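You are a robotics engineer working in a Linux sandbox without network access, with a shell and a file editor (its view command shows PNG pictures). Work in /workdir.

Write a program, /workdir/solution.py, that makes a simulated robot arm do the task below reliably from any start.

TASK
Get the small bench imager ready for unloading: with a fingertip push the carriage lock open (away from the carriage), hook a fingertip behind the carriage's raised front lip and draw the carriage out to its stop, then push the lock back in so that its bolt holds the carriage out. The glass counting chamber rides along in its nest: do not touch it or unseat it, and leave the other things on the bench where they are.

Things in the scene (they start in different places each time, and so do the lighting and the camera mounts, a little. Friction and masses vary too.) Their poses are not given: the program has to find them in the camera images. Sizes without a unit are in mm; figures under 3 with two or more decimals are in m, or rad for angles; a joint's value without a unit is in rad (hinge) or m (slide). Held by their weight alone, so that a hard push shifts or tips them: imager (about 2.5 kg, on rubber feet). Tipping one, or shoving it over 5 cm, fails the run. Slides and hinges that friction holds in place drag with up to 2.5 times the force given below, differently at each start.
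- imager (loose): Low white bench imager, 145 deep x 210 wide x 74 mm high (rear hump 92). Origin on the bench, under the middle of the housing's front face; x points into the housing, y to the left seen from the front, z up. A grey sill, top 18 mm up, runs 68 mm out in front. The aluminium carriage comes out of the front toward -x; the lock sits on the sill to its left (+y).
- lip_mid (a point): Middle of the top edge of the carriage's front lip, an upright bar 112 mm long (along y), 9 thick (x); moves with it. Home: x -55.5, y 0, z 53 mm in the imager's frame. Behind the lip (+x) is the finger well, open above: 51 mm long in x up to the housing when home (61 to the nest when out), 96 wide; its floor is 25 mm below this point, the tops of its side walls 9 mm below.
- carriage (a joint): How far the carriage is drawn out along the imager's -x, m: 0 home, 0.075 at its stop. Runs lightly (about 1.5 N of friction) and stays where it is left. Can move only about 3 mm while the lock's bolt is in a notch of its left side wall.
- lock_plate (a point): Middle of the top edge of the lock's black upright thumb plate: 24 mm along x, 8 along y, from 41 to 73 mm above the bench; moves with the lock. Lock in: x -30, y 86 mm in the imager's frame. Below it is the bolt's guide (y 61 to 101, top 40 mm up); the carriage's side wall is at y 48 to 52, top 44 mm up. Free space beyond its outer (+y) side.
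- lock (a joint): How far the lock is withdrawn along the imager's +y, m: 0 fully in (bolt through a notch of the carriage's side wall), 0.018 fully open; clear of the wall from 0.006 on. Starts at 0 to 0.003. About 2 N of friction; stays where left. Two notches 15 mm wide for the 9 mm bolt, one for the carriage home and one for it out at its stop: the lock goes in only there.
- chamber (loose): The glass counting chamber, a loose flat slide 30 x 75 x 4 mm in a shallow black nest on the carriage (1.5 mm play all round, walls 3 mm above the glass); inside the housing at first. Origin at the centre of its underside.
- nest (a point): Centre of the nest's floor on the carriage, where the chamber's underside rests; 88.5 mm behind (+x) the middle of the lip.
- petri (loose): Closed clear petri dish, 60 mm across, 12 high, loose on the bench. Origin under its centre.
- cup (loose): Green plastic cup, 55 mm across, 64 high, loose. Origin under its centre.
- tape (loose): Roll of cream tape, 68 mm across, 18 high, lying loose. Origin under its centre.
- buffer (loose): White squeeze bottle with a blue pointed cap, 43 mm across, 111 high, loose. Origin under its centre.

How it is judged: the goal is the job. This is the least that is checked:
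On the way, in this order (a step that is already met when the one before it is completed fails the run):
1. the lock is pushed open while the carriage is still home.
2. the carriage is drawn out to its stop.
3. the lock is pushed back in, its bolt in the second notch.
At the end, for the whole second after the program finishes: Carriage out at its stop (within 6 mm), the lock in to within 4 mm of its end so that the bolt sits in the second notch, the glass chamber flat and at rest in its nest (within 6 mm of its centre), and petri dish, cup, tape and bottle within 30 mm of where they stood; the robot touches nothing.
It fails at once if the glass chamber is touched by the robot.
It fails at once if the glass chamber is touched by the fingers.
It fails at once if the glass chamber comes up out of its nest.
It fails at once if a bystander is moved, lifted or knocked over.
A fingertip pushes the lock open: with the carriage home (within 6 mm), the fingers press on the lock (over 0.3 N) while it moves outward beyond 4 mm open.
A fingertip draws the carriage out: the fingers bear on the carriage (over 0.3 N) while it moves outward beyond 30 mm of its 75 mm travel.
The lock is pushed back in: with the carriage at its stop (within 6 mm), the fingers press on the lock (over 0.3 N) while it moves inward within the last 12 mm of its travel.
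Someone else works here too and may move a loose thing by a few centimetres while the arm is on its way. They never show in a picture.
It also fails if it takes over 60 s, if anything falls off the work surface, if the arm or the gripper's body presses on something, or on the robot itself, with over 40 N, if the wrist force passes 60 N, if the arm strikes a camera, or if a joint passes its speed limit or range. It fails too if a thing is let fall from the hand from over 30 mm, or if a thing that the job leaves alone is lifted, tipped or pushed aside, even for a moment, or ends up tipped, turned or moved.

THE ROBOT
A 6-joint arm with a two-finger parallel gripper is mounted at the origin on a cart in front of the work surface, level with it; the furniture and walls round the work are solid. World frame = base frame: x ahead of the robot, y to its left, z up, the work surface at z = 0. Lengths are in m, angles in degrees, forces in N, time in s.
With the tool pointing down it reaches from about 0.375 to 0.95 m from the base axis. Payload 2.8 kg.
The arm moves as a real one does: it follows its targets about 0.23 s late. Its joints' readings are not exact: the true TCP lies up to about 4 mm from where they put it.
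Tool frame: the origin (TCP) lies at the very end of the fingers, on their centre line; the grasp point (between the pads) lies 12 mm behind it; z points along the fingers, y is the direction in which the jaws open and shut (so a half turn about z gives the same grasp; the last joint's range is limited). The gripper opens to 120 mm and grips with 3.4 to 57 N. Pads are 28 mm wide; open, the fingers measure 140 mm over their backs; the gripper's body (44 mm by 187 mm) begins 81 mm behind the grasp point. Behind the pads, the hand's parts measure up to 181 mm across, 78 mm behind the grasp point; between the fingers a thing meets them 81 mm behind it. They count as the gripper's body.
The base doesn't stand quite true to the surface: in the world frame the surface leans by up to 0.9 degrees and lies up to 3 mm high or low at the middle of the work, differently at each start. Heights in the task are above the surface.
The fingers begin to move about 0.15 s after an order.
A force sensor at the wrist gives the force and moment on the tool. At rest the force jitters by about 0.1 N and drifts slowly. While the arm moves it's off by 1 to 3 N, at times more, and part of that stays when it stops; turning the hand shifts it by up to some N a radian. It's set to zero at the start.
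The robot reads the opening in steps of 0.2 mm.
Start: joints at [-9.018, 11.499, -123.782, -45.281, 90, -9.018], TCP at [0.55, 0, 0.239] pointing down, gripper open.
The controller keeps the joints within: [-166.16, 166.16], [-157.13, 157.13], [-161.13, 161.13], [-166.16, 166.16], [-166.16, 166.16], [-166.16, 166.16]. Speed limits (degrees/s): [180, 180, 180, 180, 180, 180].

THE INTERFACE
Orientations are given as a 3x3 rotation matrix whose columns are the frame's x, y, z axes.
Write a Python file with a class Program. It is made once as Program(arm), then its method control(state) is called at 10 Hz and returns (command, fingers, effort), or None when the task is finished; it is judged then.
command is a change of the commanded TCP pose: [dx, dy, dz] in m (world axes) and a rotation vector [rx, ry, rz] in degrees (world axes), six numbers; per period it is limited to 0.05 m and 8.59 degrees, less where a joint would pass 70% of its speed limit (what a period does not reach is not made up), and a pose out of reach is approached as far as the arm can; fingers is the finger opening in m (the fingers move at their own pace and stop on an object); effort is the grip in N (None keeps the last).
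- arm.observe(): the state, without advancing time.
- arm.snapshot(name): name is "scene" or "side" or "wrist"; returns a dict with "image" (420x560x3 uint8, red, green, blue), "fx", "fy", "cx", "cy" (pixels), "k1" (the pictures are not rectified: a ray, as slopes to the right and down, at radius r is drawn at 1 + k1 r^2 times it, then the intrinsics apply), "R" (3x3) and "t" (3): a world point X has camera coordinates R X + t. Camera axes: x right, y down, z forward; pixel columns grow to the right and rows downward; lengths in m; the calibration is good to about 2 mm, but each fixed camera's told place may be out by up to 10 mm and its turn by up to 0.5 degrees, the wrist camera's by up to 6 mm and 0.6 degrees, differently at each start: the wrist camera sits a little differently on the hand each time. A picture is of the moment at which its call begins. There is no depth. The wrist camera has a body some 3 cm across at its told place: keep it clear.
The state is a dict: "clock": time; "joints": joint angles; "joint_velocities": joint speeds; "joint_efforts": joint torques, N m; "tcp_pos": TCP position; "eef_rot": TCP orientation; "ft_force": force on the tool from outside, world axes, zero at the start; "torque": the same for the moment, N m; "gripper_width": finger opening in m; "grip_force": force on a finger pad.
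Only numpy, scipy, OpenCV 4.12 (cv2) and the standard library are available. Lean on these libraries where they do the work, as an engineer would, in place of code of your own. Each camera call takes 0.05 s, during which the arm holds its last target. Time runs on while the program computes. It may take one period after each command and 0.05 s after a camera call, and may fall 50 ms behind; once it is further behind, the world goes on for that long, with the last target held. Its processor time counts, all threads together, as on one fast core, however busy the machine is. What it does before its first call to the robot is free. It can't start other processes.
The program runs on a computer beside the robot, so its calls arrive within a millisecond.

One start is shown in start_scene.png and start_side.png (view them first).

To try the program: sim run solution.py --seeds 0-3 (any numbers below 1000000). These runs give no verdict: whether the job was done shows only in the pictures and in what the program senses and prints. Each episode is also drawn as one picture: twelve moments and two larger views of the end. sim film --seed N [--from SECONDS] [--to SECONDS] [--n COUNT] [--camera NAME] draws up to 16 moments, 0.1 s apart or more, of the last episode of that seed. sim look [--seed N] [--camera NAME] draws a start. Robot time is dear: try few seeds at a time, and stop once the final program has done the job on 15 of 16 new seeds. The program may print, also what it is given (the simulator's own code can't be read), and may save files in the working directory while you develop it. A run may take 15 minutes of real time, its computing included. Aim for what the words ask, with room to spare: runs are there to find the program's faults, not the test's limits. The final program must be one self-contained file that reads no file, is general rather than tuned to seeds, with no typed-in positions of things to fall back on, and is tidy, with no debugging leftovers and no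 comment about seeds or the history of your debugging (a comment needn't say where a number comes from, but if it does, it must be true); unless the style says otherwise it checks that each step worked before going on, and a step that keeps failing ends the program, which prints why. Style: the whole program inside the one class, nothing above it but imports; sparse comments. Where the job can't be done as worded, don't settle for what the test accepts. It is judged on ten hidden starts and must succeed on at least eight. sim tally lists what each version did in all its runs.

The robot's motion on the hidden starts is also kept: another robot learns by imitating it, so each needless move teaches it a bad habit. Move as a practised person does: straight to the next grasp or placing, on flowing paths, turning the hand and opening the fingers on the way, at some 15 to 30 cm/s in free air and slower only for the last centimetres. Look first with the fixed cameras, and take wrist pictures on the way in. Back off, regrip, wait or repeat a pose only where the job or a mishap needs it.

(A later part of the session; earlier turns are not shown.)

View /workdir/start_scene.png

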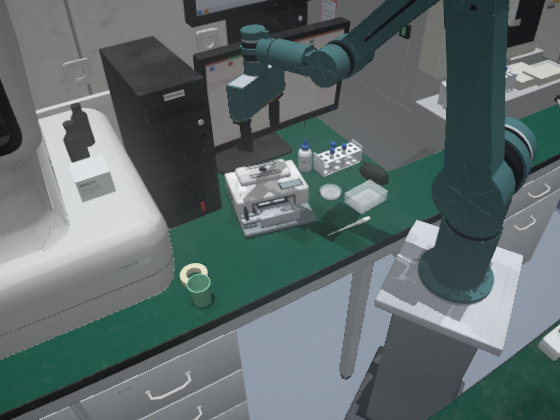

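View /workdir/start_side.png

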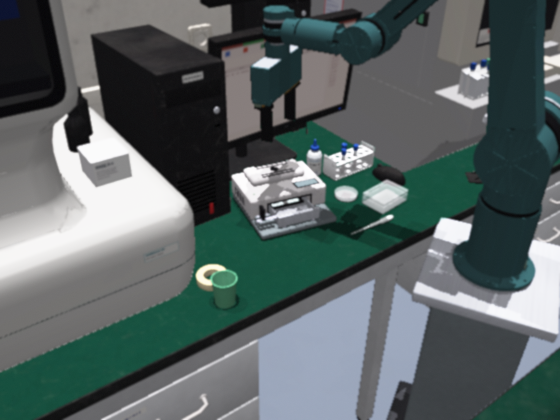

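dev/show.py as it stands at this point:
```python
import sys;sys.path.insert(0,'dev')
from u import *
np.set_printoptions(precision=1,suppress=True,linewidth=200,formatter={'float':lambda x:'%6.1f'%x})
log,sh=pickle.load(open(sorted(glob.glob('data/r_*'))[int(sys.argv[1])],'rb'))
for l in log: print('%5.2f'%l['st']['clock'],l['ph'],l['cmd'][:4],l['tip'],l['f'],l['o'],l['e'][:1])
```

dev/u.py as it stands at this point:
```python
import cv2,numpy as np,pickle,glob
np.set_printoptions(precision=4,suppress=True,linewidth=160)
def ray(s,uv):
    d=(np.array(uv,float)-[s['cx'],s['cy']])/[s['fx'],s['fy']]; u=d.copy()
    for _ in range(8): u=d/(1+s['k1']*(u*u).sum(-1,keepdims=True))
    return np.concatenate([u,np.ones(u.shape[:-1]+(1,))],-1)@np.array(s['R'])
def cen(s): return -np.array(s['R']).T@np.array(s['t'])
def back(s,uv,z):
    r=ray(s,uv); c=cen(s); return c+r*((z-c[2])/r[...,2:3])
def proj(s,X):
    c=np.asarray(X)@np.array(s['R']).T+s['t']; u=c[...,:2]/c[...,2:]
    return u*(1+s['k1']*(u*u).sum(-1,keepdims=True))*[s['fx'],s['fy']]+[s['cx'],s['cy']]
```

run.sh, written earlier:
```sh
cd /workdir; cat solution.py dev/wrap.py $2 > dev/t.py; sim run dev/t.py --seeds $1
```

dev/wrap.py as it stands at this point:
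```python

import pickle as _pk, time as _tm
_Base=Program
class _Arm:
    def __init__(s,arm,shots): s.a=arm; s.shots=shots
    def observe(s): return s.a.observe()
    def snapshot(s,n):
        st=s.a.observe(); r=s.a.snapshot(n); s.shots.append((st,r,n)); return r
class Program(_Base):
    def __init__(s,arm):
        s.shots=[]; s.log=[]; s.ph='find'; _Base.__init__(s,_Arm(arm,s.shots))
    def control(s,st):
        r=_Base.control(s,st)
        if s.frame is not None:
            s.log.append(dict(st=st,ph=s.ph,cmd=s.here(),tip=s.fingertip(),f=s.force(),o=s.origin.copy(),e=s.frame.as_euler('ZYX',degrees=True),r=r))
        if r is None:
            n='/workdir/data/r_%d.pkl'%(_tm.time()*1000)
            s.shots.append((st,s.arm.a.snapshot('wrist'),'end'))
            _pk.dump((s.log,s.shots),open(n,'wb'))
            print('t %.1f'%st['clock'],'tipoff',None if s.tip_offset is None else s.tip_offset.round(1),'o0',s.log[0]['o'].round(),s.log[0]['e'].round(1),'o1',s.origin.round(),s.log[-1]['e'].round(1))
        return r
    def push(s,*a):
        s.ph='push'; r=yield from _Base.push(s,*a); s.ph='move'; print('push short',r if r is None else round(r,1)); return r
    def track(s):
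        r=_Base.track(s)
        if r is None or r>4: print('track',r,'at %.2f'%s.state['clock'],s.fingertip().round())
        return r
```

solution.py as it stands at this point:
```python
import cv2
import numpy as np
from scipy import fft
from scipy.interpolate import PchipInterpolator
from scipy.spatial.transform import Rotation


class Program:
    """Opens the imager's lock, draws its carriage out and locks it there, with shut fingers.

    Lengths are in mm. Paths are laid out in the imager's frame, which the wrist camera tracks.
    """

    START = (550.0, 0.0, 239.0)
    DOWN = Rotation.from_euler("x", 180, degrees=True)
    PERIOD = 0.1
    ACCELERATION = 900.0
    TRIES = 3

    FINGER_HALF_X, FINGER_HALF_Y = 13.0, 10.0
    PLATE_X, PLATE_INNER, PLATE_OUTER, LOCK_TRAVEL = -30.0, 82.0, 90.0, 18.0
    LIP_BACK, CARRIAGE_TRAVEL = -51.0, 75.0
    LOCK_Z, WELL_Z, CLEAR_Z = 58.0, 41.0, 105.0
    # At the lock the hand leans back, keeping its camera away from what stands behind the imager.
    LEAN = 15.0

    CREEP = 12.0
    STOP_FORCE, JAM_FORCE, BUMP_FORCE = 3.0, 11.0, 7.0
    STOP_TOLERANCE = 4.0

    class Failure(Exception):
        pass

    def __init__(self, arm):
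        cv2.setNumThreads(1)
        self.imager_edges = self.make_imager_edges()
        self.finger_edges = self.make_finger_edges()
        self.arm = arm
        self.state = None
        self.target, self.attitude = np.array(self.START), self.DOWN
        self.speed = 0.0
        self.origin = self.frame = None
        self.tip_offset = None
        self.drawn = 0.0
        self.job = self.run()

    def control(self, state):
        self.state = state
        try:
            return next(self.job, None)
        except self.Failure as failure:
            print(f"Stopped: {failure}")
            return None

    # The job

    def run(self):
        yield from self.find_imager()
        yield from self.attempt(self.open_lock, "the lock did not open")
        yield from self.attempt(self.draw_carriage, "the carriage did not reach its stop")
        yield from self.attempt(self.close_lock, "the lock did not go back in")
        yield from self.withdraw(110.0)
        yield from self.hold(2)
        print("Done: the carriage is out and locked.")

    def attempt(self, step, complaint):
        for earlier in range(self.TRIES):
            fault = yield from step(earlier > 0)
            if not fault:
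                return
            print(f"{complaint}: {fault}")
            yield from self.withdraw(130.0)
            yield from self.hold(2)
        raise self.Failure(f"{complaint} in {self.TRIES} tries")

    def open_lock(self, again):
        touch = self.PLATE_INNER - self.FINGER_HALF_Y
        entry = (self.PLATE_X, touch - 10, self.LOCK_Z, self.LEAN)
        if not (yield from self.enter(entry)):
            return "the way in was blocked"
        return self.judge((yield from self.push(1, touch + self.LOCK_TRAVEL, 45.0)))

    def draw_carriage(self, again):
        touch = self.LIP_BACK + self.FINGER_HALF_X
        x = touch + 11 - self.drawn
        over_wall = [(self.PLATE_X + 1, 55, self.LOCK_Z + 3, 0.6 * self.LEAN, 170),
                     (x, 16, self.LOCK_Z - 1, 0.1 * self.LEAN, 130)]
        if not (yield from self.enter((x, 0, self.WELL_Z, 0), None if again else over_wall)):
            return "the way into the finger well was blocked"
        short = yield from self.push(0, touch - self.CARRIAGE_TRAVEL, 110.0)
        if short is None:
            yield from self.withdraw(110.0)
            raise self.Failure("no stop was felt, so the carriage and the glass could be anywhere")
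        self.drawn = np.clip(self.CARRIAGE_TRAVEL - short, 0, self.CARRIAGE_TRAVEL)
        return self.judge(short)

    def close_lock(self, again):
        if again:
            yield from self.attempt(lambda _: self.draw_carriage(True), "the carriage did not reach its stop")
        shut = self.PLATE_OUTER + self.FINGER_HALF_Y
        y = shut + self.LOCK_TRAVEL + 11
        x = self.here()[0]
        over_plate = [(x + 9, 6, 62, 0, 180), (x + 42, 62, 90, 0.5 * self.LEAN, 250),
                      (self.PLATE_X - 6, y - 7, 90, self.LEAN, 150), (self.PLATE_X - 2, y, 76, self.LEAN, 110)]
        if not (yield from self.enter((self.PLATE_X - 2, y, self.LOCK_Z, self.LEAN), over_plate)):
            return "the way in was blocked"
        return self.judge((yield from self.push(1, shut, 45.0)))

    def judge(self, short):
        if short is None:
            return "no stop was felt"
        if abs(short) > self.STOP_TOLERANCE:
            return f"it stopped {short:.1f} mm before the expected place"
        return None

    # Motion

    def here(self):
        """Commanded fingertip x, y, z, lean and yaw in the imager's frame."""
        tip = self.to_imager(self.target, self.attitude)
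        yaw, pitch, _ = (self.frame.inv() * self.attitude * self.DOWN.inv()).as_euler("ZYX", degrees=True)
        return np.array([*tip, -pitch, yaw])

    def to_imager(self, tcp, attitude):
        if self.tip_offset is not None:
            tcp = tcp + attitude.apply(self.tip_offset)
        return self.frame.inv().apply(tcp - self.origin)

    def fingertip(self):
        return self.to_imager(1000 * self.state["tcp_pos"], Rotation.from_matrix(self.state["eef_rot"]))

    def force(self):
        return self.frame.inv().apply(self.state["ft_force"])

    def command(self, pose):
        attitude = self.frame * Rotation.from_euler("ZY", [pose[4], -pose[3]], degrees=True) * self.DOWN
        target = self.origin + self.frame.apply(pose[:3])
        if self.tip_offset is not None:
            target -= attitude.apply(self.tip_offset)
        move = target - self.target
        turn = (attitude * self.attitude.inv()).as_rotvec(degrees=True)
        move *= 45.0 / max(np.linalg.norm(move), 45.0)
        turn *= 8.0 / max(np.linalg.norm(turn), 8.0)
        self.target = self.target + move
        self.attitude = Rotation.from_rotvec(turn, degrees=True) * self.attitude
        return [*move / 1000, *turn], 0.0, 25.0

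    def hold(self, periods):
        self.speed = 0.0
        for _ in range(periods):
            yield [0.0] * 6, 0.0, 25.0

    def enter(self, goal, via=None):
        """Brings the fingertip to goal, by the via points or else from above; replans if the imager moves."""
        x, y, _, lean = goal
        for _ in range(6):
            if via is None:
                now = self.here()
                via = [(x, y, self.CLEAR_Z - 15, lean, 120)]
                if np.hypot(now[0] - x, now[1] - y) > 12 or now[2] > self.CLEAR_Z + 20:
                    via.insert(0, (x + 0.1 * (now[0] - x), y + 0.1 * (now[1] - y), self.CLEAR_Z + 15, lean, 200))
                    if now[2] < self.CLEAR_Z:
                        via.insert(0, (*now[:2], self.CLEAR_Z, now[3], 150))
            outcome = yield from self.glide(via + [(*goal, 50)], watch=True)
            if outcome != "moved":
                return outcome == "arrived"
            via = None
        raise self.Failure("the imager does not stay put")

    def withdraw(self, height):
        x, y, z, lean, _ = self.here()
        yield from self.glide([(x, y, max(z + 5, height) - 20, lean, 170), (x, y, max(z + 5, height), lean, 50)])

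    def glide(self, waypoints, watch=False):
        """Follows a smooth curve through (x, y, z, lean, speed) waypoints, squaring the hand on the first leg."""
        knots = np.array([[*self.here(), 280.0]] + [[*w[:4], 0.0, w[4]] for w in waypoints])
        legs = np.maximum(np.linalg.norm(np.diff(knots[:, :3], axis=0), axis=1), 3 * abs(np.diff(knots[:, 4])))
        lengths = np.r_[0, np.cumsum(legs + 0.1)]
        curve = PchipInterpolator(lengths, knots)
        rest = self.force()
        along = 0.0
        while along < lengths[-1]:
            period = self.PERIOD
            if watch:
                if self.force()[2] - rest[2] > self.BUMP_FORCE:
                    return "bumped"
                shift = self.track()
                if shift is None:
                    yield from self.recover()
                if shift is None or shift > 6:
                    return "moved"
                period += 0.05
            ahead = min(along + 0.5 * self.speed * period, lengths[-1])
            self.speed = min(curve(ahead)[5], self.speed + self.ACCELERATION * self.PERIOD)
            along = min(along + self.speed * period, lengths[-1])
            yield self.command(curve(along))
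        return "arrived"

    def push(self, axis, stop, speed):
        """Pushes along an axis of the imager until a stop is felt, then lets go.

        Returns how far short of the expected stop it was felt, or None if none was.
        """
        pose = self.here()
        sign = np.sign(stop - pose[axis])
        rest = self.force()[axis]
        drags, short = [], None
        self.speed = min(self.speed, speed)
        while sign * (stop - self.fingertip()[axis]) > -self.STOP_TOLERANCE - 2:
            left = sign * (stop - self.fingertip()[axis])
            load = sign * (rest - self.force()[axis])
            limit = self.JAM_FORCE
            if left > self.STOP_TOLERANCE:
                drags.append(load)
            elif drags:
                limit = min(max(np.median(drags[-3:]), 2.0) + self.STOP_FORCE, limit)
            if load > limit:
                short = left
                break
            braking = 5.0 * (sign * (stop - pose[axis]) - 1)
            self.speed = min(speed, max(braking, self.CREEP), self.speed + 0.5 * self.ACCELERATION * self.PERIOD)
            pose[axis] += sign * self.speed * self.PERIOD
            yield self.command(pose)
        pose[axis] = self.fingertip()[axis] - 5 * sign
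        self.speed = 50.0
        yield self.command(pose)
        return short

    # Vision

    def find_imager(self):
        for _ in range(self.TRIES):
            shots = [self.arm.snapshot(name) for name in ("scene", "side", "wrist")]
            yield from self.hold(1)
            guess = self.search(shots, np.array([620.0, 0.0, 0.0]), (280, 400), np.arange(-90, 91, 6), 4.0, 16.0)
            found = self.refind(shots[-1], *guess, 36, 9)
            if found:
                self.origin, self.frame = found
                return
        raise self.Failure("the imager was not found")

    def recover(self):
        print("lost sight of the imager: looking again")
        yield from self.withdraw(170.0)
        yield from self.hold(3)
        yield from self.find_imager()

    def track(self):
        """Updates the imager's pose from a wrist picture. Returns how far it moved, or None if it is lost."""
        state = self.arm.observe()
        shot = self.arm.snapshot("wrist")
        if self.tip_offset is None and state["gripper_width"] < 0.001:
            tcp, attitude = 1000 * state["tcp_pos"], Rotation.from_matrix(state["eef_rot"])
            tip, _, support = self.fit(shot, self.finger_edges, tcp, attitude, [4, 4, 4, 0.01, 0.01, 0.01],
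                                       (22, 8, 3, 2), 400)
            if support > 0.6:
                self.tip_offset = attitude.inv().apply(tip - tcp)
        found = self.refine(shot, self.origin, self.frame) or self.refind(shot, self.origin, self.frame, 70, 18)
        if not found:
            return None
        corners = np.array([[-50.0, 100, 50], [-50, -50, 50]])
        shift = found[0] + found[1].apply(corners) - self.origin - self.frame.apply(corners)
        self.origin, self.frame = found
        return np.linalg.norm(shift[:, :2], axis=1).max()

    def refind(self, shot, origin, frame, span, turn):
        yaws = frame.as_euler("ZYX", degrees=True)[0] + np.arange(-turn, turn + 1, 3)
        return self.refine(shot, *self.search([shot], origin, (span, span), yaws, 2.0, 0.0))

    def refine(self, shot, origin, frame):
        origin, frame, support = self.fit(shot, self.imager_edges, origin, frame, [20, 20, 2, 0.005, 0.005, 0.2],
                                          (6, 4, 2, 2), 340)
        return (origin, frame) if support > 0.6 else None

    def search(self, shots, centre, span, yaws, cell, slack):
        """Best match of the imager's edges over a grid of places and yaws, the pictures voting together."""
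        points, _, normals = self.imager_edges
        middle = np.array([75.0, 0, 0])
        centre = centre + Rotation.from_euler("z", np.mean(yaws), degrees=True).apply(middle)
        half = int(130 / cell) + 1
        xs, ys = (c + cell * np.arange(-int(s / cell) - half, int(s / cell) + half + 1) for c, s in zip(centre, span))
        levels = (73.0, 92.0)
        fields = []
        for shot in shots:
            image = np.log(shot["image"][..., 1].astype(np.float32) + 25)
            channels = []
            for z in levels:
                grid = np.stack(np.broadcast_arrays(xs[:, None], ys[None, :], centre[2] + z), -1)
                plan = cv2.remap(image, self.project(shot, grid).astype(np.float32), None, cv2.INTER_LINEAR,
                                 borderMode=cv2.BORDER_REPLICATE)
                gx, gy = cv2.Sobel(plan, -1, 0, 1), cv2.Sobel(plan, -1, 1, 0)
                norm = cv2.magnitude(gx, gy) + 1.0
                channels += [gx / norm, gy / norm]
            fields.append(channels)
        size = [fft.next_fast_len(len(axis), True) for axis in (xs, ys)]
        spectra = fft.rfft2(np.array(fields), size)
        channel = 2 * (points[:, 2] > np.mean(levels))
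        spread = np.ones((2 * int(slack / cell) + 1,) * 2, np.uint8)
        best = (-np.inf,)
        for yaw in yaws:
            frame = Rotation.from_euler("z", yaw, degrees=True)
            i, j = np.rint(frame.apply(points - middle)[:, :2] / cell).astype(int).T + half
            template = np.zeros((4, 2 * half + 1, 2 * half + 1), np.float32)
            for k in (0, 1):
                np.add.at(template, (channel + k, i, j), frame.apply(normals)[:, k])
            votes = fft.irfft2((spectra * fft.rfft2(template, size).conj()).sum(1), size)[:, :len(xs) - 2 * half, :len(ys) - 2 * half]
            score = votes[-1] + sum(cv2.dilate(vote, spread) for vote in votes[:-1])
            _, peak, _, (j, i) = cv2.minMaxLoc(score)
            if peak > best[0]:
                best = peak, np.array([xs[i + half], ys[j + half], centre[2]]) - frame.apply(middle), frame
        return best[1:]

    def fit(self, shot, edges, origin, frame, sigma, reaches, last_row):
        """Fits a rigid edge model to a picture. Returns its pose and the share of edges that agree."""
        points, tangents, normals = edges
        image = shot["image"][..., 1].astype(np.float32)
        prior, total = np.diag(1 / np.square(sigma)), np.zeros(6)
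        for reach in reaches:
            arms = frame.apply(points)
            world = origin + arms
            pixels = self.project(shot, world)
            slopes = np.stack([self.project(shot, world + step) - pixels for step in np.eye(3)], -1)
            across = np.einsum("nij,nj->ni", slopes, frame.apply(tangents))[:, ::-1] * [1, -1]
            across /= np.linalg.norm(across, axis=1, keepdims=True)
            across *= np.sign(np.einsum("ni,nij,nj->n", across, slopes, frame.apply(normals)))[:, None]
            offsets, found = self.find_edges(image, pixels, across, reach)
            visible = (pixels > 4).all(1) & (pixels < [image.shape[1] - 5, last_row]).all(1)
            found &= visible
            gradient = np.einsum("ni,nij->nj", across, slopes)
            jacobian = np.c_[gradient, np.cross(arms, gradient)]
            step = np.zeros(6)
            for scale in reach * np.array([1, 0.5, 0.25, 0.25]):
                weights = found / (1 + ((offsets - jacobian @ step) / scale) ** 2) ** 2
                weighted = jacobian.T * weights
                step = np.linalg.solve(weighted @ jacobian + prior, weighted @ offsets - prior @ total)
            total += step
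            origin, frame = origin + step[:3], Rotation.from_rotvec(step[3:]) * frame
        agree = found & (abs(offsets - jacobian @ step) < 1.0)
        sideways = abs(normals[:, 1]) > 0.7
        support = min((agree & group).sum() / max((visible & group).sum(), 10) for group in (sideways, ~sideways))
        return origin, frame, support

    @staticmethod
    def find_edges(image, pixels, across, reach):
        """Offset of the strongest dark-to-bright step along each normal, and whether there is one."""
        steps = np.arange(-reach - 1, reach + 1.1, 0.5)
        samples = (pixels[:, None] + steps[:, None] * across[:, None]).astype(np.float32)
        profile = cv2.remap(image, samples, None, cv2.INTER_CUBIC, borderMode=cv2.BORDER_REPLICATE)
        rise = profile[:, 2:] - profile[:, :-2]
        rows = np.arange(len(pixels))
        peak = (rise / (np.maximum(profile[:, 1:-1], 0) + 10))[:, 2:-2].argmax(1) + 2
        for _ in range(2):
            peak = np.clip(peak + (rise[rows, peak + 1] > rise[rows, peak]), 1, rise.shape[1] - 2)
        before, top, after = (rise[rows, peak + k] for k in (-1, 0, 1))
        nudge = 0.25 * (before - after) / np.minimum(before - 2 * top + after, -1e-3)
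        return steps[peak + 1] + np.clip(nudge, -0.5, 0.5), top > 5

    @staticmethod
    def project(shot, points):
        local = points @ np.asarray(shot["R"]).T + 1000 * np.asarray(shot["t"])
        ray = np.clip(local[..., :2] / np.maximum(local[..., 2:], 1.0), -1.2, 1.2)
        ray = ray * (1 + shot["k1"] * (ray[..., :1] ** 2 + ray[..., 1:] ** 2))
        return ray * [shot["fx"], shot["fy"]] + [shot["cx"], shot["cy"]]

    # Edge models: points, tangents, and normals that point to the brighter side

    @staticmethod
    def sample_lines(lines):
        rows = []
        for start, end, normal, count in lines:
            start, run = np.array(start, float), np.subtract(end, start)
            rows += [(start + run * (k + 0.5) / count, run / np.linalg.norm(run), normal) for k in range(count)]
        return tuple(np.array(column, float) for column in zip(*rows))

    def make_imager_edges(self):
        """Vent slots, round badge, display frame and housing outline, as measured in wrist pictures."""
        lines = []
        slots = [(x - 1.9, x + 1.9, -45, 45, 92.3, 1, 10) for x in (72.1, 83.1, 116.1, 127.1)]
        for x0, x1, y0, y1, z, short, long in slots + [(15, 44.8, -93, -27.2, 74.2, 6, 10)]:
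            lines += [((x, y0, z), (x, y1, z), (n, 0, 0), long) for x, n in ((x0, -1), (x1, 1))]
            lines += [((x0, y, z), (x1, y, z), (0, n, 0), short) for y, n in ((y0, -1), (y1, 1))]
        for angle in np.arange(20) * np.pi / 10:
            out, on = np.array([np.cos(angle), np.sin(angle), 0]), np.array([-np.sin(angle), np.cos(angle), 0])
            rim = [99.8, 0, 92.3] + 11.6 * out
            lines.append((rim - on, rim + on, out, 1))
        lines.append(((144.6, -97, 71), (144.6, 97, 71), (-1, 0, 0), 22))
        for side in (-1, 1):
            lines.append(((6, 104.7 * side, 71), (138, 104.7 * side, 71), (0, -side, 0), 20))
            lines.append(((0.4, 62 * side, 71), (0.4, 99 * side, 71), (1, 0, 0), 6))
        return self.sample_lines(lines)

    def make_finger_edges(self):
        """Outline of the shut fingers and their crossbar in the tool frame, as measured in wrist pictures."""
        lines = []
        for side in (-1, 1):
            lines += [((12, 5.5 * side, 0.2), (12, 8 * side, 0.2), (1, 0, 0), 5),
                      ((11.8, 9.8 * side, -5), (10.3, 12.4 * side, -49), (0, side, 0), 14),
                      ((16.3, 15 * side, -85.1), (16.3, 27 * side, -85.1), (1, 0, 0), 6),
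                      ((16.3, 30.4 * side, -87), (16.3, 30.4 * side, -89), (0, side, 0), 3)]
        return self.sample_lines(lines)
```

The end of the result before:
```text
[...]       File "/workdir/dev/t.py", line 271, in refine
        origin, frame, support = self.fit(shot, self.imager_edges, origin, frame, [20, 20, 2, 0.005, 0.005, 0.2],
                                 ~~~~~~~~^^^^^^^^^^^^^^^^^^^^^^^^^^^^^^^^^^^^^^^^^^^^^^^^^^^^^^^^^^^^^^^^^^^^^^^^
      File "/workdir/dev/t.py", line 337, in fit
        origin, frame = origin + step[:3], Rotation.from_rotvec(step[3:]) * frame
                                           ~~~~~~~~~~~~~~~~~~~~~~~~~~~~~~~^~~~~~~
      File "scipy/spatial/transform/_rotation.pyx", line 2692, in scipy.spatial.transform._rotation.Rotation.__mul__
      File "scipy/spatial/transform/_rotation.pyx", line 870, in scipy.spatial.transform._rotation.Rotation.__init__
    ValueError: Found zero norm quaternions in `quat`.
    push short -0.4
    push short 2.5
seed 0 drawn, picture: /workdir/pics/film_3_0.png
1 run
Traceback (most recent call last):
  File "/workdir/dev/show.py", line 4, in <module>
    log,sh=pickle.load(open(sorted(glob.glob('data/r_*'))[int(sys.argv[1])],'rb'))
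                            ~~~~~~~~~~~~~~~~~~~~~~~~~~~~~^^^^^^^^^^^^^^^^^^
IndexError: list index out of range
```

```bash
cd /workdir; python3 - <<'E'
s=open('solution.py').read()
s=s.replace("across /= np.linalg.norm(across, axis=1, keepdims=True)","across /= np.linalg.norm(across, axis=1, keepdims=True) + 1e-9")
s=s.replace("""            if watch:
                if self.force()[2] - rest[2] > self.BUMP_FORCE:
                    return "bumped"
""","""            if watch and self.force()[2] - rest[2] > self.BUMP_FORCE:
                return "bumped"
            if watch and self.fingertip()[0] > self.HOUSING_IN_VIEW_X:
""").replace("    CREEP =","    HOUSING_IN_VIEW_X = -55.0\n\n    CREEP =").replace("    LEAN = 15.0\n\n","    LEAN = 15.0\n")
open('solution.py','w').write(s)
s=open('dev/wrap.py').read()
s=s.replace("        r=_Base.control(s,st)\n","        try: r=_Base.control(s,st)\n        except Exception:\n            import traceback; print(traceback.format_exc()[-900:]); r=None\n")
open('dev/wrap.py','w').write(s)
E
bash dev/run.sh 0; python3 dev/show.py -1
```

```text
seed 0: ran (11.95 s)
  peaks (forces smoothed over 0.04 s; joint_speed as a share of its limit): {'wrist_N': 15.8, 'joint_speed': 0.44}
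  printed:
    push short -0.4
    push short 2.5
    track None at 6.35 [-52.  97.  85.]
    lost sight of the imager: looking again
    push short 1.1
    Done: the carriage is out and locked.
    t 10.6 tipoff [-0.5  0.7 -1.1] o0 [493.  63.   4.] [-38.8   0.1   0.3] o1 [491.  64.   1.] [-38.5   0.2   0.8]
seed 0 drawn, picture: /workdir/pics/film_4_0.png
1 run
 0.25 find [  73.5   -5.4  228.3    2.1] [  82.7  -12.9  230.8] [   0.0   -0.2    0.1] [ 492.6   63.4    4.3] [ -38.8]
 0.40 find [  53.1    7.8  212.9    5.0] [  82.4  -12.4  230.8] [  -0.1    0.1    0.2] [ 492.5   63.6    4.4] [ -38.8]
 0.55 find [  26.2   25.4  186.5    7.9] [  82.9   -7.8  233.3] [   0.2    0.4   -0.0] [ 492.5   64.0    4.3] [ -38.8]
 0.70 find [   4.9   39.3  159.2   10.8] [  69.0    2.2  224.0] [  -0.6   -1.2   -0.2] [ 492.4   64.3    4.0] [ -38.7]
 0.85 find [ -11.6   50.0  132.8   13.8] [  47.3   16.8  204.8] [   0.1   -0.7   -0.8] [ 492.1   64.7    3.8] [ -38.8]
 1.00 find [ -24.8   58.6  108.1   15.0] [  24.5   32.3  179.0] [  -0.5    0.2   -1.8] [ 492.0   64.8    3.4] [ -38.7]
 1.15 find [ -30.0   62.0   89.7   15.0] [   5.4   45.8  151.8] [  -0.1    0.5   -1.2] [ 491.8   64.8    3.3] [ -38.7]
 1.30 find [ -30.0   62.0   75.5   15.0] [ -10.3   56.3  125.6] [  -0.8   -0.4   -1.2] [ 491.8   64.7    3.1] [ -38.7]
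 1.45 find [ -30.0   62.0   64.8   15.0] [ -20.6   62.6  103.7] [   0.2   -0.5   -0.8] [ 491.8   64.4    2.8] [ -38.6]
 1.60 find [ -30.0   62.0   58.0   15.0] [ -26.1   63.2   85.3] [  -0.3    0.4   -0.9] [ 491.9   64.3    2.8] [ -38.7]
 1.75 push [ -30.0   66.5   58.0   15.0] [ -28.3   62.1   71.1] [   0.3    0.5   -1.1] [ 491.9   64.3    2.8] [ -38.7]
 1.85 push [ -30.0   71.0   58.0   15.0] [ -28.4   62.4   65.3] [   0.7    0.6    0.1] [ 491.9   64.3    2.8] [ -38.7]
 1.95 push [ -30.0   75.5   58.0   15.0] [ -29.3   63.1   60.2] [   0.7    0.3   -0.3] [ 491.9   64.3    2.8] [ -38.7]
 2.05 push [ -30.0   80.0   58.0   15.0] [ -29.4   66.6   58.8] [   0.7    0.1   -0.3] [ 491.9   64.3    2.8] [ -38.7]
 2.15 push [ -30.0   84.5   58.0   15.0] [ -28.7   71.8   60.1] [   0.0    0.2    0.1] [ 491.9   64.3    2.8] [ -38.7]
 2.25 push [ -30.0   86.7   58.0   15.0] [ -28.4   74.5   59.5] [  -0.2   -4.5    4.0] [ 491.9   64.3    2.8] [ -38.7]
 2.35 push [ -30.0   88.0   58.0   15.0] [ -28.5   78.8   58.9] [   1.0   -3.9    4.0] [ 491.9   64.3    2.8] [ -38.7]
 2.45 push [ -30.0   89.1   58.0   15.0] [ -28.8   82.5   58.2] [   1.1   -3.6    3.7] [ 491.9   64.3    2.8] [ -38.7]
 2.55 push [ -30.0   90.3   58.0   15.0] [ -29.2   85.0   57.7] [   1.7   -3.9    3.5] [ 491.9   64.3    2.8] [ -38.7]
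 2.65 push [ -30.0   91.6   58.0   15.0] [ -29.5   86.7   57.3] [   2.0   -3.7    3.5] [ 491.9   64.3    2.8] [ -38.7]
 2.75 push [ -30.0   92.8   58.0   15.0] [ -29.7   88.1   57.0] [   1.6   -3.9    3.4] [ 491.9   64.3    2.8] [ -38.7]
 2.85 push [ -30.0   94.0   58.0   15.0] [ -29.8   89.4   56.9] [   2.0   -4.2    3.8] [ 491.9   64.3    2.8] [ -38.7]
 2.95 push [ -30.0   95.1   58.0   15.0] [ -29.8   90.2   56.8] [   1.1   -6.2    5.9] [ 491.9   64.3    2.8] [ -38.7]
 3.05 push [ -30.0   85.4   58.0   15.0] [ -29.7   90.4   56.6] [  -0.2  -10.5    9.4] [ 491.9   64.3    2.8] [ -38.7]
 3.15 move [ -29.4   64.6   60.7   10.9] [ -29.1   89.0   55.4] [   1.1  -10.9    8.9] [ 492.5   66.2    4.1] [ -38.9]
 3.30 move [ -28.1   38.8   60.3    5.6] [ -29.4   88.6   55.4] [   3.2   -6.6    7.5] [ 492.7   66.6    4.2] [ -39.1]
 3.45 move [ -27.0   17.8   57.4    1.7] [ -32.0   80.3   57.8] [   0.9    0.4    1.3] [ 492.4   64.7    2.8] [ -38.9]
 3.60 move [ -27.0    5.6   48.9    0.4] [ -29.9   59.1   59.8] [   0.6   -0.3   -0.2] [ 492.4   64.4    3.0] [ -38.9]
 3.75 move [ -27.0    0.5   41.7    0.0] [ -27.8   36.3   58.3] [   1.0   -0.4   -0.2] [ 492.6   64.2    3.2] [ -39.0]
 3.90 move [ -27.0   -0.0   41.0   -0.0] [ -27.0   18.6   52.6] [   1.0   -0.5   -1.3] [ 492.6   64.0    3.6] [ -39.0]
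 4.05 push [ -36.5    0.0   41.0   -0.0] [ -27.1    7.2   47.0] [   0.6   -0.2   -0.7] [ 492.6   64.0    3.6] [ -39.0]
 4.15 push [ -47.5    0.0   41.0   -0.0] [ -27.3    3.5   43.7] [   0.7    0.1    0.1] [ 492.6   64.0    3.6] [ -39.0]
 4.25 push [ -58.5   -0.0   41.0   -0.0] [ -29.6    1.7   42.1] [   0.6    0.7    0.3] [ 492.6   64.0    3.6] [ -39.0]
 4.35 push [ -69.5    0.0   41.0   -0.0] [ -34.7   -0.8   41.3] [   1.5   -0.3   -0.3] [ 492.6   64.0    3.6] [ -39.0]
 4.45 push [ -80.5   -0.0   41.0   -0.0] [ -43.0   -0.9   41.3] [   4.2    0.5   -0.9] [ 492.6   64.0    3.6] [ -39.0]
 4.55 push [ -91.5   -0.0   41.0   -0.0] [ -53.8   -0.8   41.2] [   4.1   -0.8    1.7] [ 492.6   64.0    3.6] [ -39.0]
 4.65 push [-101.8   -0.0   41.0   -0.0] [ -65.5   -0.5   40.9] [   4.1   -1.6    2.1] [ 492.6   64.0    3.6] [ -39.0]
 4.75 push [-106.9   -0.0   41.0   -0.0] [ -77.1   -0.2   40.6] [   4.1   -2.6    2.7] [ 492.6   64.0    3.6] [ -39.0]
 4.85 push [-109.4   -0.0   41.0   -0.0] [ -88.3   -0.0   40.5] [   4.1   -2.4    1.9] [ 492.6   64.0    3.6] [ -39.0]
 4.95 push [-110.7    0.0   41.0   -0.0] [ -97.7    0.1   40.4] [   3.3   -1.6    2.1] [ 492.6   64.0    3.6] [ -39.0]
 5.05 push [-111.9    0.0   41.0   -0.0] [-103.8    0.1   40.3] [   3.2   -2.1    2.0] [ 492.6   64.0    3.6] [ -39.0]
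 5.15 push [-113.1   -0.0   41.0   -0.0] [-107.5    0.1   40.4] [   2.8   -2.3    1.2] [ 492.6   64.0    3.6] [ -39.0]
 5.25 push [-114.3    0.0   41.0   -0.0] [-109.7    0.0   40.4] [   3.5   -2.2    1.1] [ 492.6   64.0    3.6] [ -39.0]
 5.35 push [-105.5    0.0   41.0   -0.0] [-110.5   -0.0   40.5] [   6.7   -0.0   -2.3] [ 492.6   64.0    3.6] [ -39.0]
 5.45 move [-100.3    2.9   54.7   -0.0] [-110.9   -0.0   40.6] [   8.6   -0.3   -4.2] [ 492.6   64.0    3.6] [ -39.0]
 5.55 move [ -92.9    9.8   66.9    0.2] [-111.3    0.1   40.5] [   7.0   -0.7   -2.6] [ 492.6   64.0    3.6] [ -39.0]
 5.65 move [ -84.0   22.9   77.4    1.8] [-111.7   -0.8   41.2] [   5.0    1.2   -5.0] [ 492.6   64.0    3.6] [ -39.0]
 5.75 move [ -73.5   42.4   86.5    4.7] [-109.4    2.2   48.5] [   0.4   -0.5   -0.1] [ 492.6   64.0    3.6] [ -39.0]
 5.85 move [ -62.1   64.6   90.0    7.8] [-101.3    9.6   59.0] [   0.6   -0.5   -0.1] [ 492.6   64.0    3.6] [ -39.0]
 5.95 move [ -51.2   88.5   90.0   11.3] [ -91.0   20.9   68.9] [   1.1    0.2    0.8] [ 492.6   64.0    3.6] [ -39.0]
 6.05 move [ -42.4  108.5   90.0   14.0] [ -80.5   37.4   76.6] [   0.5   -0.1    0.3] [ 492.6   64.0    3.6] [ -39.0]
 6.15 move [ -36.5  121.0   90.0   15.0] [ -68.5   59.0   84.4] [   0.5    0.8    2.1] [ 492.6   64.0    3.6] [ -39.0]
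 6.25 move [ -32.5  128.2   80.8   15.0] [ -59.3   79.0   85.1] [   0.1   -0.3    0.5] [ 492.6   64.0    3.6] [ -39.0]
 6.35 move [ -32.5  128.2  103.3   15.0] [ -51.5   97.2   85.0] [   0.2    0.1    0.7] [ 492.6   64.0    3.6] [ -39.0]
 6.50 move [ -32.5  128.2  128.4   15.0] [ -43.0  115.8   81.0] [   0.0    0.3   -1.1] [ 492.6   64.0    3.6] [ -39.0]
 6.60 move [ -32.5  128.2  147.8   15.0] [ -38.7  121.5   83.9] [   1.0    1.0   -0.0] [ 492.6   64.0    3.6] [ -39.0]
 6.70 move [ -32.5  128.2  161.3   15.0] [ -37.7  123.1   96.0] [   1.3    1.0   -0.1] [ 492.6   64.0    3.6] [ -39.0]
 6.80 move [ -32.5  128.2  167.6   15.0] [ -36.2  125.4  116.1] [   0.5   -0.1   -0.0] [ 492.6   64.0    3.6] [ -39.0]
 6.90 move [ -32.5  128.2  170.0   15.0] [ -35.8  126.3  134.6] [   0.3   -0.2    1.6] [ 492.6   64.0    3.6] [ -39.0]
 7.00 move [ -32.5  128.2  170.0   15.0] [ -35.8  126.7  148.6] [   0.3    0.4    0.8] [ 492.6   64.0    3.6] [ -39.0]
 7.10 move [ -32.5  128.2  170.0   15.0] [ -35.6  126.5  157.2] [   0.2    0.4    0.4] [ 492.6   64.0    3.6] [ -39.0]
 7.20 move [ -32.5  128.2  170.0   15.0] [ -34.7  127.3  163.2] [   0.3    0.4    0.3] [ 492.6   64.0    3.6] [ -39.0]
 7.30 move [ -32.5  128.2  170.0   15.0] [ -34.1  127.7  166.0] [   0.5    0.2    0.0] [ 492.6   64.0    3.6] [ -39.0]
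 7.55 move [ -31.0  126.8  162.7   14.9] [ -31.6  126.2  174.1] [   0.5    0.4    0.2] [ 491.3   64.8   -0.3] [ -39.1]
 7.70 move [ -31.7  128.3  135.8   15.0] [ -31.1  126.8  173.9] [   0.4    0.2    0.1] [ 491.3   65.0    0.1] [ -38.9]
 7.85 move [ -32.0  128.9  105.2   15.0] [ -29.7  126.9  169.8] [   0.7    0.3    0.5] [ 491.3   65.4    0.5] [ -38.9]
 8.00 move [ -32.0  129.0   87.3   15.0] [ -29.6  127.9  150.3] [  -0.0   -0.9   -0.8] [ 491.4   65.2    0.7] [ -38.9]
 8.15 move [ -32.0  129.0   73.4   15.0] [ -30.0  128.9  123.8] [  -0.1   -1.2   -1.4] [ 491.3   64.8    0.8] [ -38.8]
 8.30 move [ -32.0  129.0   63.4   15.0] [ -31.0  129.2  100.9] [   0.9    0.2   -0.9] [ 491.2   64.2    0.5] [ -38.8]
 8.45 move [ -32.0  129.0   58.0   15.0] [ -30.5  129.8   83.8] [   0.1   -0.2   -0.2] [ 491.0   63.7    0.6] [ -38.5]
 8.60 push [ -32.0  124.5   58.0   15.0] [ -30.4  129.7   71.0] [   0.9   -0.1   -0.5] [ 491.0   63.7    0.6] [ -38.5]
 8.70 push [ -32.0  120.0   58.0   15.0] [ -30.7  129.4   64.9] [   0.8    0.2    0.4] [ 491.0   63.7    0.6] [ -38.5]
 8.80 push [ -32.0  115.5   58.0   15.0] [ -31.0  129.1   61.2] [   0.4    0.3   -0.4] [ 491.0   63.7    0.6] [ -38.5]
 8.90 push [ -32.0  111.0   58.0   15.0] [ -30.9  129.3   61.2] [   0.9    0.5    0.5] [ 491.0   63.7    0.6] [ -38.5]
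 9.00 push [ -32.0  106.5   58.0   15.0] [ -32.7  124.3   59.4] [   0.5   -0.1    0.3] [ 491.0   63.7    0.6] [ -38.5]
 9.10 push [ -32.0  103.8   58.0   15.0] [ -32.9  119.3   58.8] [   0.4    4.0   -0.1] [ 491.0   63.7    0.6] [ -38.5]
 9.20 push [ -32.0  102.4   58.0   15.0] [ -32.7  115.1   58.8] [  -0.5    4.1    1.0] [ 491.0   63.7    0.6] [ -38.5]
 9.30 push [ -32.0  101.2   58.0   15.0] [ -32.6  110.6   58.7] [  -2.3    4.2    3.2] [ 491.0   63.7    0.6] [ -38.5]
 9.40 push [ -32.0  100.0   58.0   15.0] [ -32.3  106.9   58.5] [  -2.0    4.1    3.6] [ 491.0   63.7    0.6] [ -38.5]
 9.50 push [ -32.0   98.8   58.0   15.0] [ -32.0  104.4   58.2] [  -1.9    4.3    3.5] [ 491.0   63.7    0.6] [ -38.5]
 9.60 push [ -32.0   97.6   58.0   15.0] [ -31.9  102.5   58.1] [  -1.4    4.5    4.2] [ 491.0   63.7    0.6] [ -38.5]
 9.70 push [ -32.0   96.4   58.0   15.0] [ -31.9  101.4   58.1] [  -1.0    6.2    3.2] [ 491.0   63.7    0.6] [ -38.5]
 9.80 push [ -32.0  106.1   58.0   15.0] [ -32.0  101.1   58.3] [  -0.5    9.9    0.9] [ 491.0   63.7    0.6] [ -38.5]
 9.90 move [ -32.0  106.1   72.0   15.0] [ -32.2   99.9   58.2] [  -1.7    9.1    2.2] [ 491.0   63.7    0.6] [ -38.5]
10.00 move [ -32.0  106.1   93.6   15.0] [ -32.2   99.9   58.2] [  -1.5    8.4    2.5] [ 491.0   63.7    0.6] [ -38.5]
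10.10 move [ -32.0  106.1  102.4   15.0] [ -32.3   99.6   58.3] [   0.8   10.5   -0.8] [ 491.0   63.7    0.6] [ -38.5]
10.20 move [ -32.0  106.1  109.6   15.0] [ -31.6   97.3   65.6] [   0.2   -1.2   -1.9] [ 491.0   63.7    0.6] [ -38.5]
10.30 move [ -32.0  106.1  110.0   15.0] [ -28.8  101.4   82.4] [   0.6    0.0    0.7] [ 491.0   63.7    0.6] [ -38.5]
10.40 move [ -32.0  106.1  110.0   15.0] [ -28.5  101.8   93.5] [   0.1    0.3    0.6] [ 491.0   63.7    0.6] [ -38.5]
10.50 move [ -32.0  106.1  110.0   15.0] [ -29.2  102.6  101.0] [   0.7    0.2    0.8] [ 491.0   63.7    0.6] [ -38.5]
10.60 move [ -32.0  106.1  110.0   15.0] [ -30.2  103.8  105.3] [   0.9    0.4    0.6] [ 491.0   63.7    0.6] [ -38.5]
```

View /workdir/pics/film_4_0.png

```bash
cd /workdir; python3 -c "
import sys;sys.path.insert(0,'dev')
from u import *
log,sh=pickle.load(open(sorted(glob.glob('data/r_*'))[-1],'rb'))
W=[(st,s) for st,s,k in sh if k in('wrist','end')]
im=[]
for st,s in W:
  if st['clock']>1.4:
    i=s['image'][...,::-1].copy();cv2.putText(i,'%.2f'%st['clock'],(5,20),0,.7,(0,255,255),2);im.append(i)
print(len(im));im=im[1:2]+im[2:7:2]+im[7:11]+im[-4:]
cv2.imwrite('m.png',np.vstack([np.hstack(im[i:i+3]) for i in (0,3,6,9)]))"
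```

View /workdir/m.png

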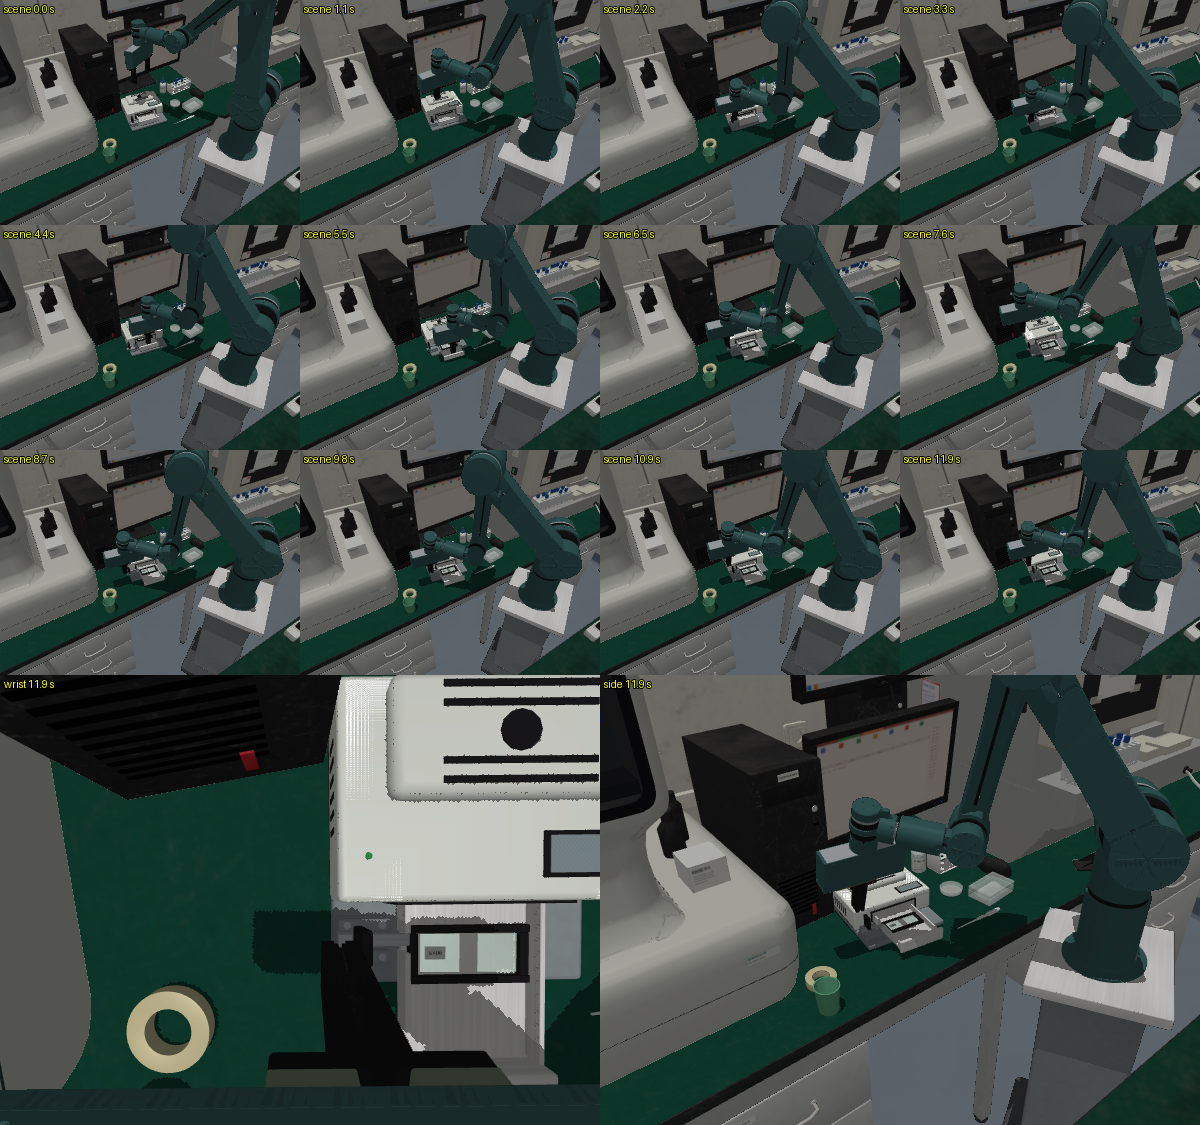

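```text
18
```

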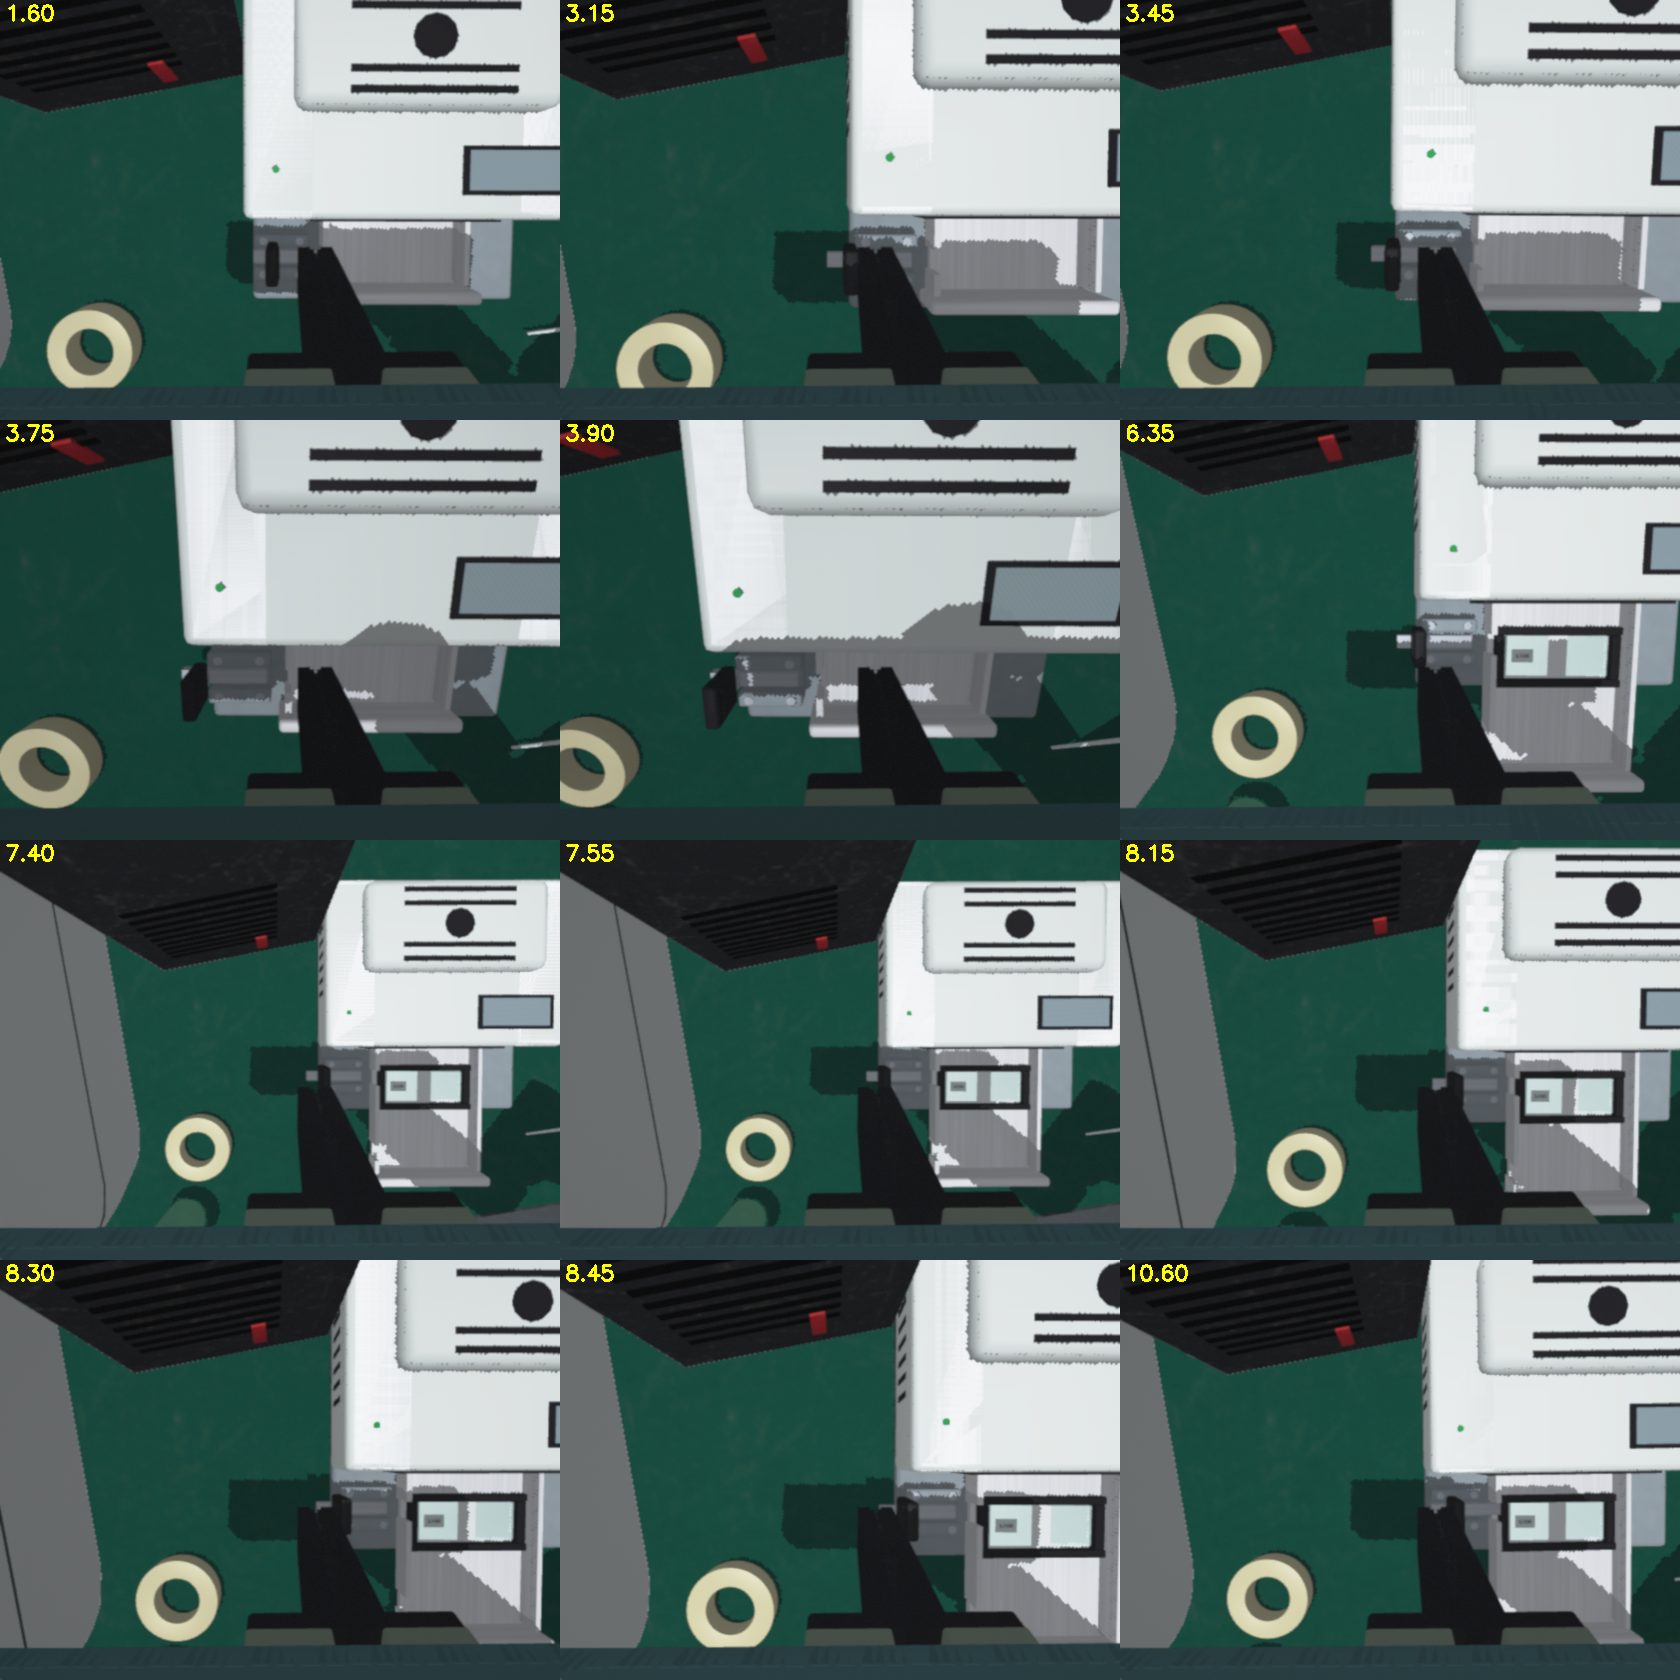

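```bash
cd /workdir; cat > dev/mach.py <<'E'
import sys;sys.path[:0]=['dev','.']
from u import *
from solution import *
log,sh=pickle.load(open(sorted(glob.glob('data/r_*'))[-1],'rb'))
_,sh1=pickle.load(open('data/p1.pkl','rb'))
U=np.array([.475,.88,0]);Wd=np.array([.88,-.475,0])
for st,s,k in sh+sh1:
    if k not in('wrist','end','still'): continue
    im=s['image'].astype(int);v=150
    grey=(im[v,:200,0]>60)&(abs(im[v,:200,0]-im[v,:200,1])<15)
    if not grey[0]: continue
    u=np.argmin(grey);c=cen(s)
    print('%.2f'%st['clock'],'cam u,z',(c@U).round(3),c[2].round(3),[(z,(back(s,[u,v],z)@U).round(3).item()) for z in (0,.05,.1,.15,.2)],'w',(back(s,[u,v],.05)@Wd).round(3))
F=Rotation.from_euler('ZYX',[-38.85,.3,1.1],degrees=True);o=np.array([491.5,64.7,1.5])
for st,s,k in sh:
    if k=='wrist' and st['clock']>7.3:
        P=o+F.apply([[x,105,0] for x in (20,40,60,80)]);px=Program.project(s,P)
        off,f=Program.find_edges(s['image'][...,1].astype('f4'),px,np.tile([1.,0],(4,1)),4)
        print(off.round(1),(Program.project(s,o+F.apply([40,105,10]))-px[1])[0].round(2))
E
python3 dev/mach.py
```

```text
0.55 cam u,z 0.318 0.401 [(0, 0.617), (0.05, 0.579), (0.1, 0.542), (0.15, 0.505), (0.2, 0.467)] w 0.388
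0.70 cam u,z 0.32 0.395 [(0, 0.615), (0.05, 0.578), (0.1, 0.541), (0.15, 0.503), (0.2, 0.466)] w 0.424
0.85 cam u,z 0.33 0.377 [(0, 0.614), (0.05, 0.576), (0.1, 0.539), (0.15, 0.501), (0.2, 0.463)] w 0.456
1.00 cam u,z 0.341 0.355 [(0, 0.613), (0.05, 0.574), (0.1, 0.536), (0.15, 0.498), (0.2, 0.459)] w 0.48
1.15 cam u,z 0.35 0.33 [(0, 0.613), (0.05, 0.573), (0.1, 0.533), (0.15, 0.493), (0.2, 0.453)] w 0.5
1.30 cam u,z 0.358 0.306 [(0, 0.613), (0.05, 0.572), (0.1, 0.53), (0.15, 0.488), (0.2, 0.446)] w 0.508
6.35 cam u,z 0.402 0.265 [(0, 0.612), (0.05, 0.573), (0.1, 0.533), (0.15, 0.493), (0.2, 0.454)] w 0.474
7.40 cam u,z 0.429 0.351 [(0, 0.605), (0.05, 0.58), (0.1, 0.555), (0.15, 0.53), (0.2, 0.504)] w 0.51
7.55 cam u,z 0.429 0.352 [(0, 0.605), (0.05, 0.58), (0.1, 0.555), (0.15, 0.53), (0.2, 0.505)] w 0.511
7.70 cam u,z 0.429 0.353 [(0, 0.605), (0.05, 0.58), (0.1, 0.555), (0.15, 0.53), (0.2, 0.505)] w 0.511
7.85 cam u,z 0.43 0.349 [(0, 0.605), (0.05, 0.58), (0.1, 0.555), (0.15, 0.53), (0.2, 0.504)] w 0.512
8.00 cam u,z 0.431 0.33 [(0, 0.606), (0.05, 0.579), (0.1, 0.553), (0.15, 0.526), (0.2, 0.5)] w 0.509
8.15 cam u,z 0.433 0.304 [(0, 0.676), (0.05, 0.636), (0.1, 0.596), (0.15, 0.556), (0.2, 0.516)] w 0.515
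8.30 cam u,z 0.433 0.28 [(0, 0.607), (0.05, 0.576), (0.1, 0.545), (0.15, 0.514), (0.2, 0.483)] w 0.499
8.45 cam u,z 0.433 0.263 [(0, 0.608), (0.05, 0.575), (0.1, 0.542), (0.15, 0.508), (0.2, 0.475)] w 0.496
10.60 cam u,z 0.407 0.285 [(0, 0.61), (0.05, 0.574), (0.1, 0.538), (0.15, 0.503), (0.2, 0.467)] w 0.499
1.45 cam u,z 0.359 0.337 [(0, 0.613), (0.05, 0.576), (0.1, 0.538), (0.15, 0.5), (0.2, 0.463)] w 0.479
6.95 cam u,z 0.431 0.292 [(0, 0.608), (0.05, 0.578), (0.1, 0.548), (0.15, 0.517), (0.2, 0.487)] w 0.471
[1.3 1.3 1.2 0.9] 1.19
[1.4 1.5 1.4 4.1] 1.19
[1.2 1.2 1.4 4.1] 1.19
[1.6 1.6 1.5 4.5] 1.23
[2.2 2.2 2.3 1.9] 1.42
[3.  3.  3.  2.9] 1.71
[4.1 4.  4.  4. ] 2.01
[4.5 4.5 4.5 4.5] 2.27
```

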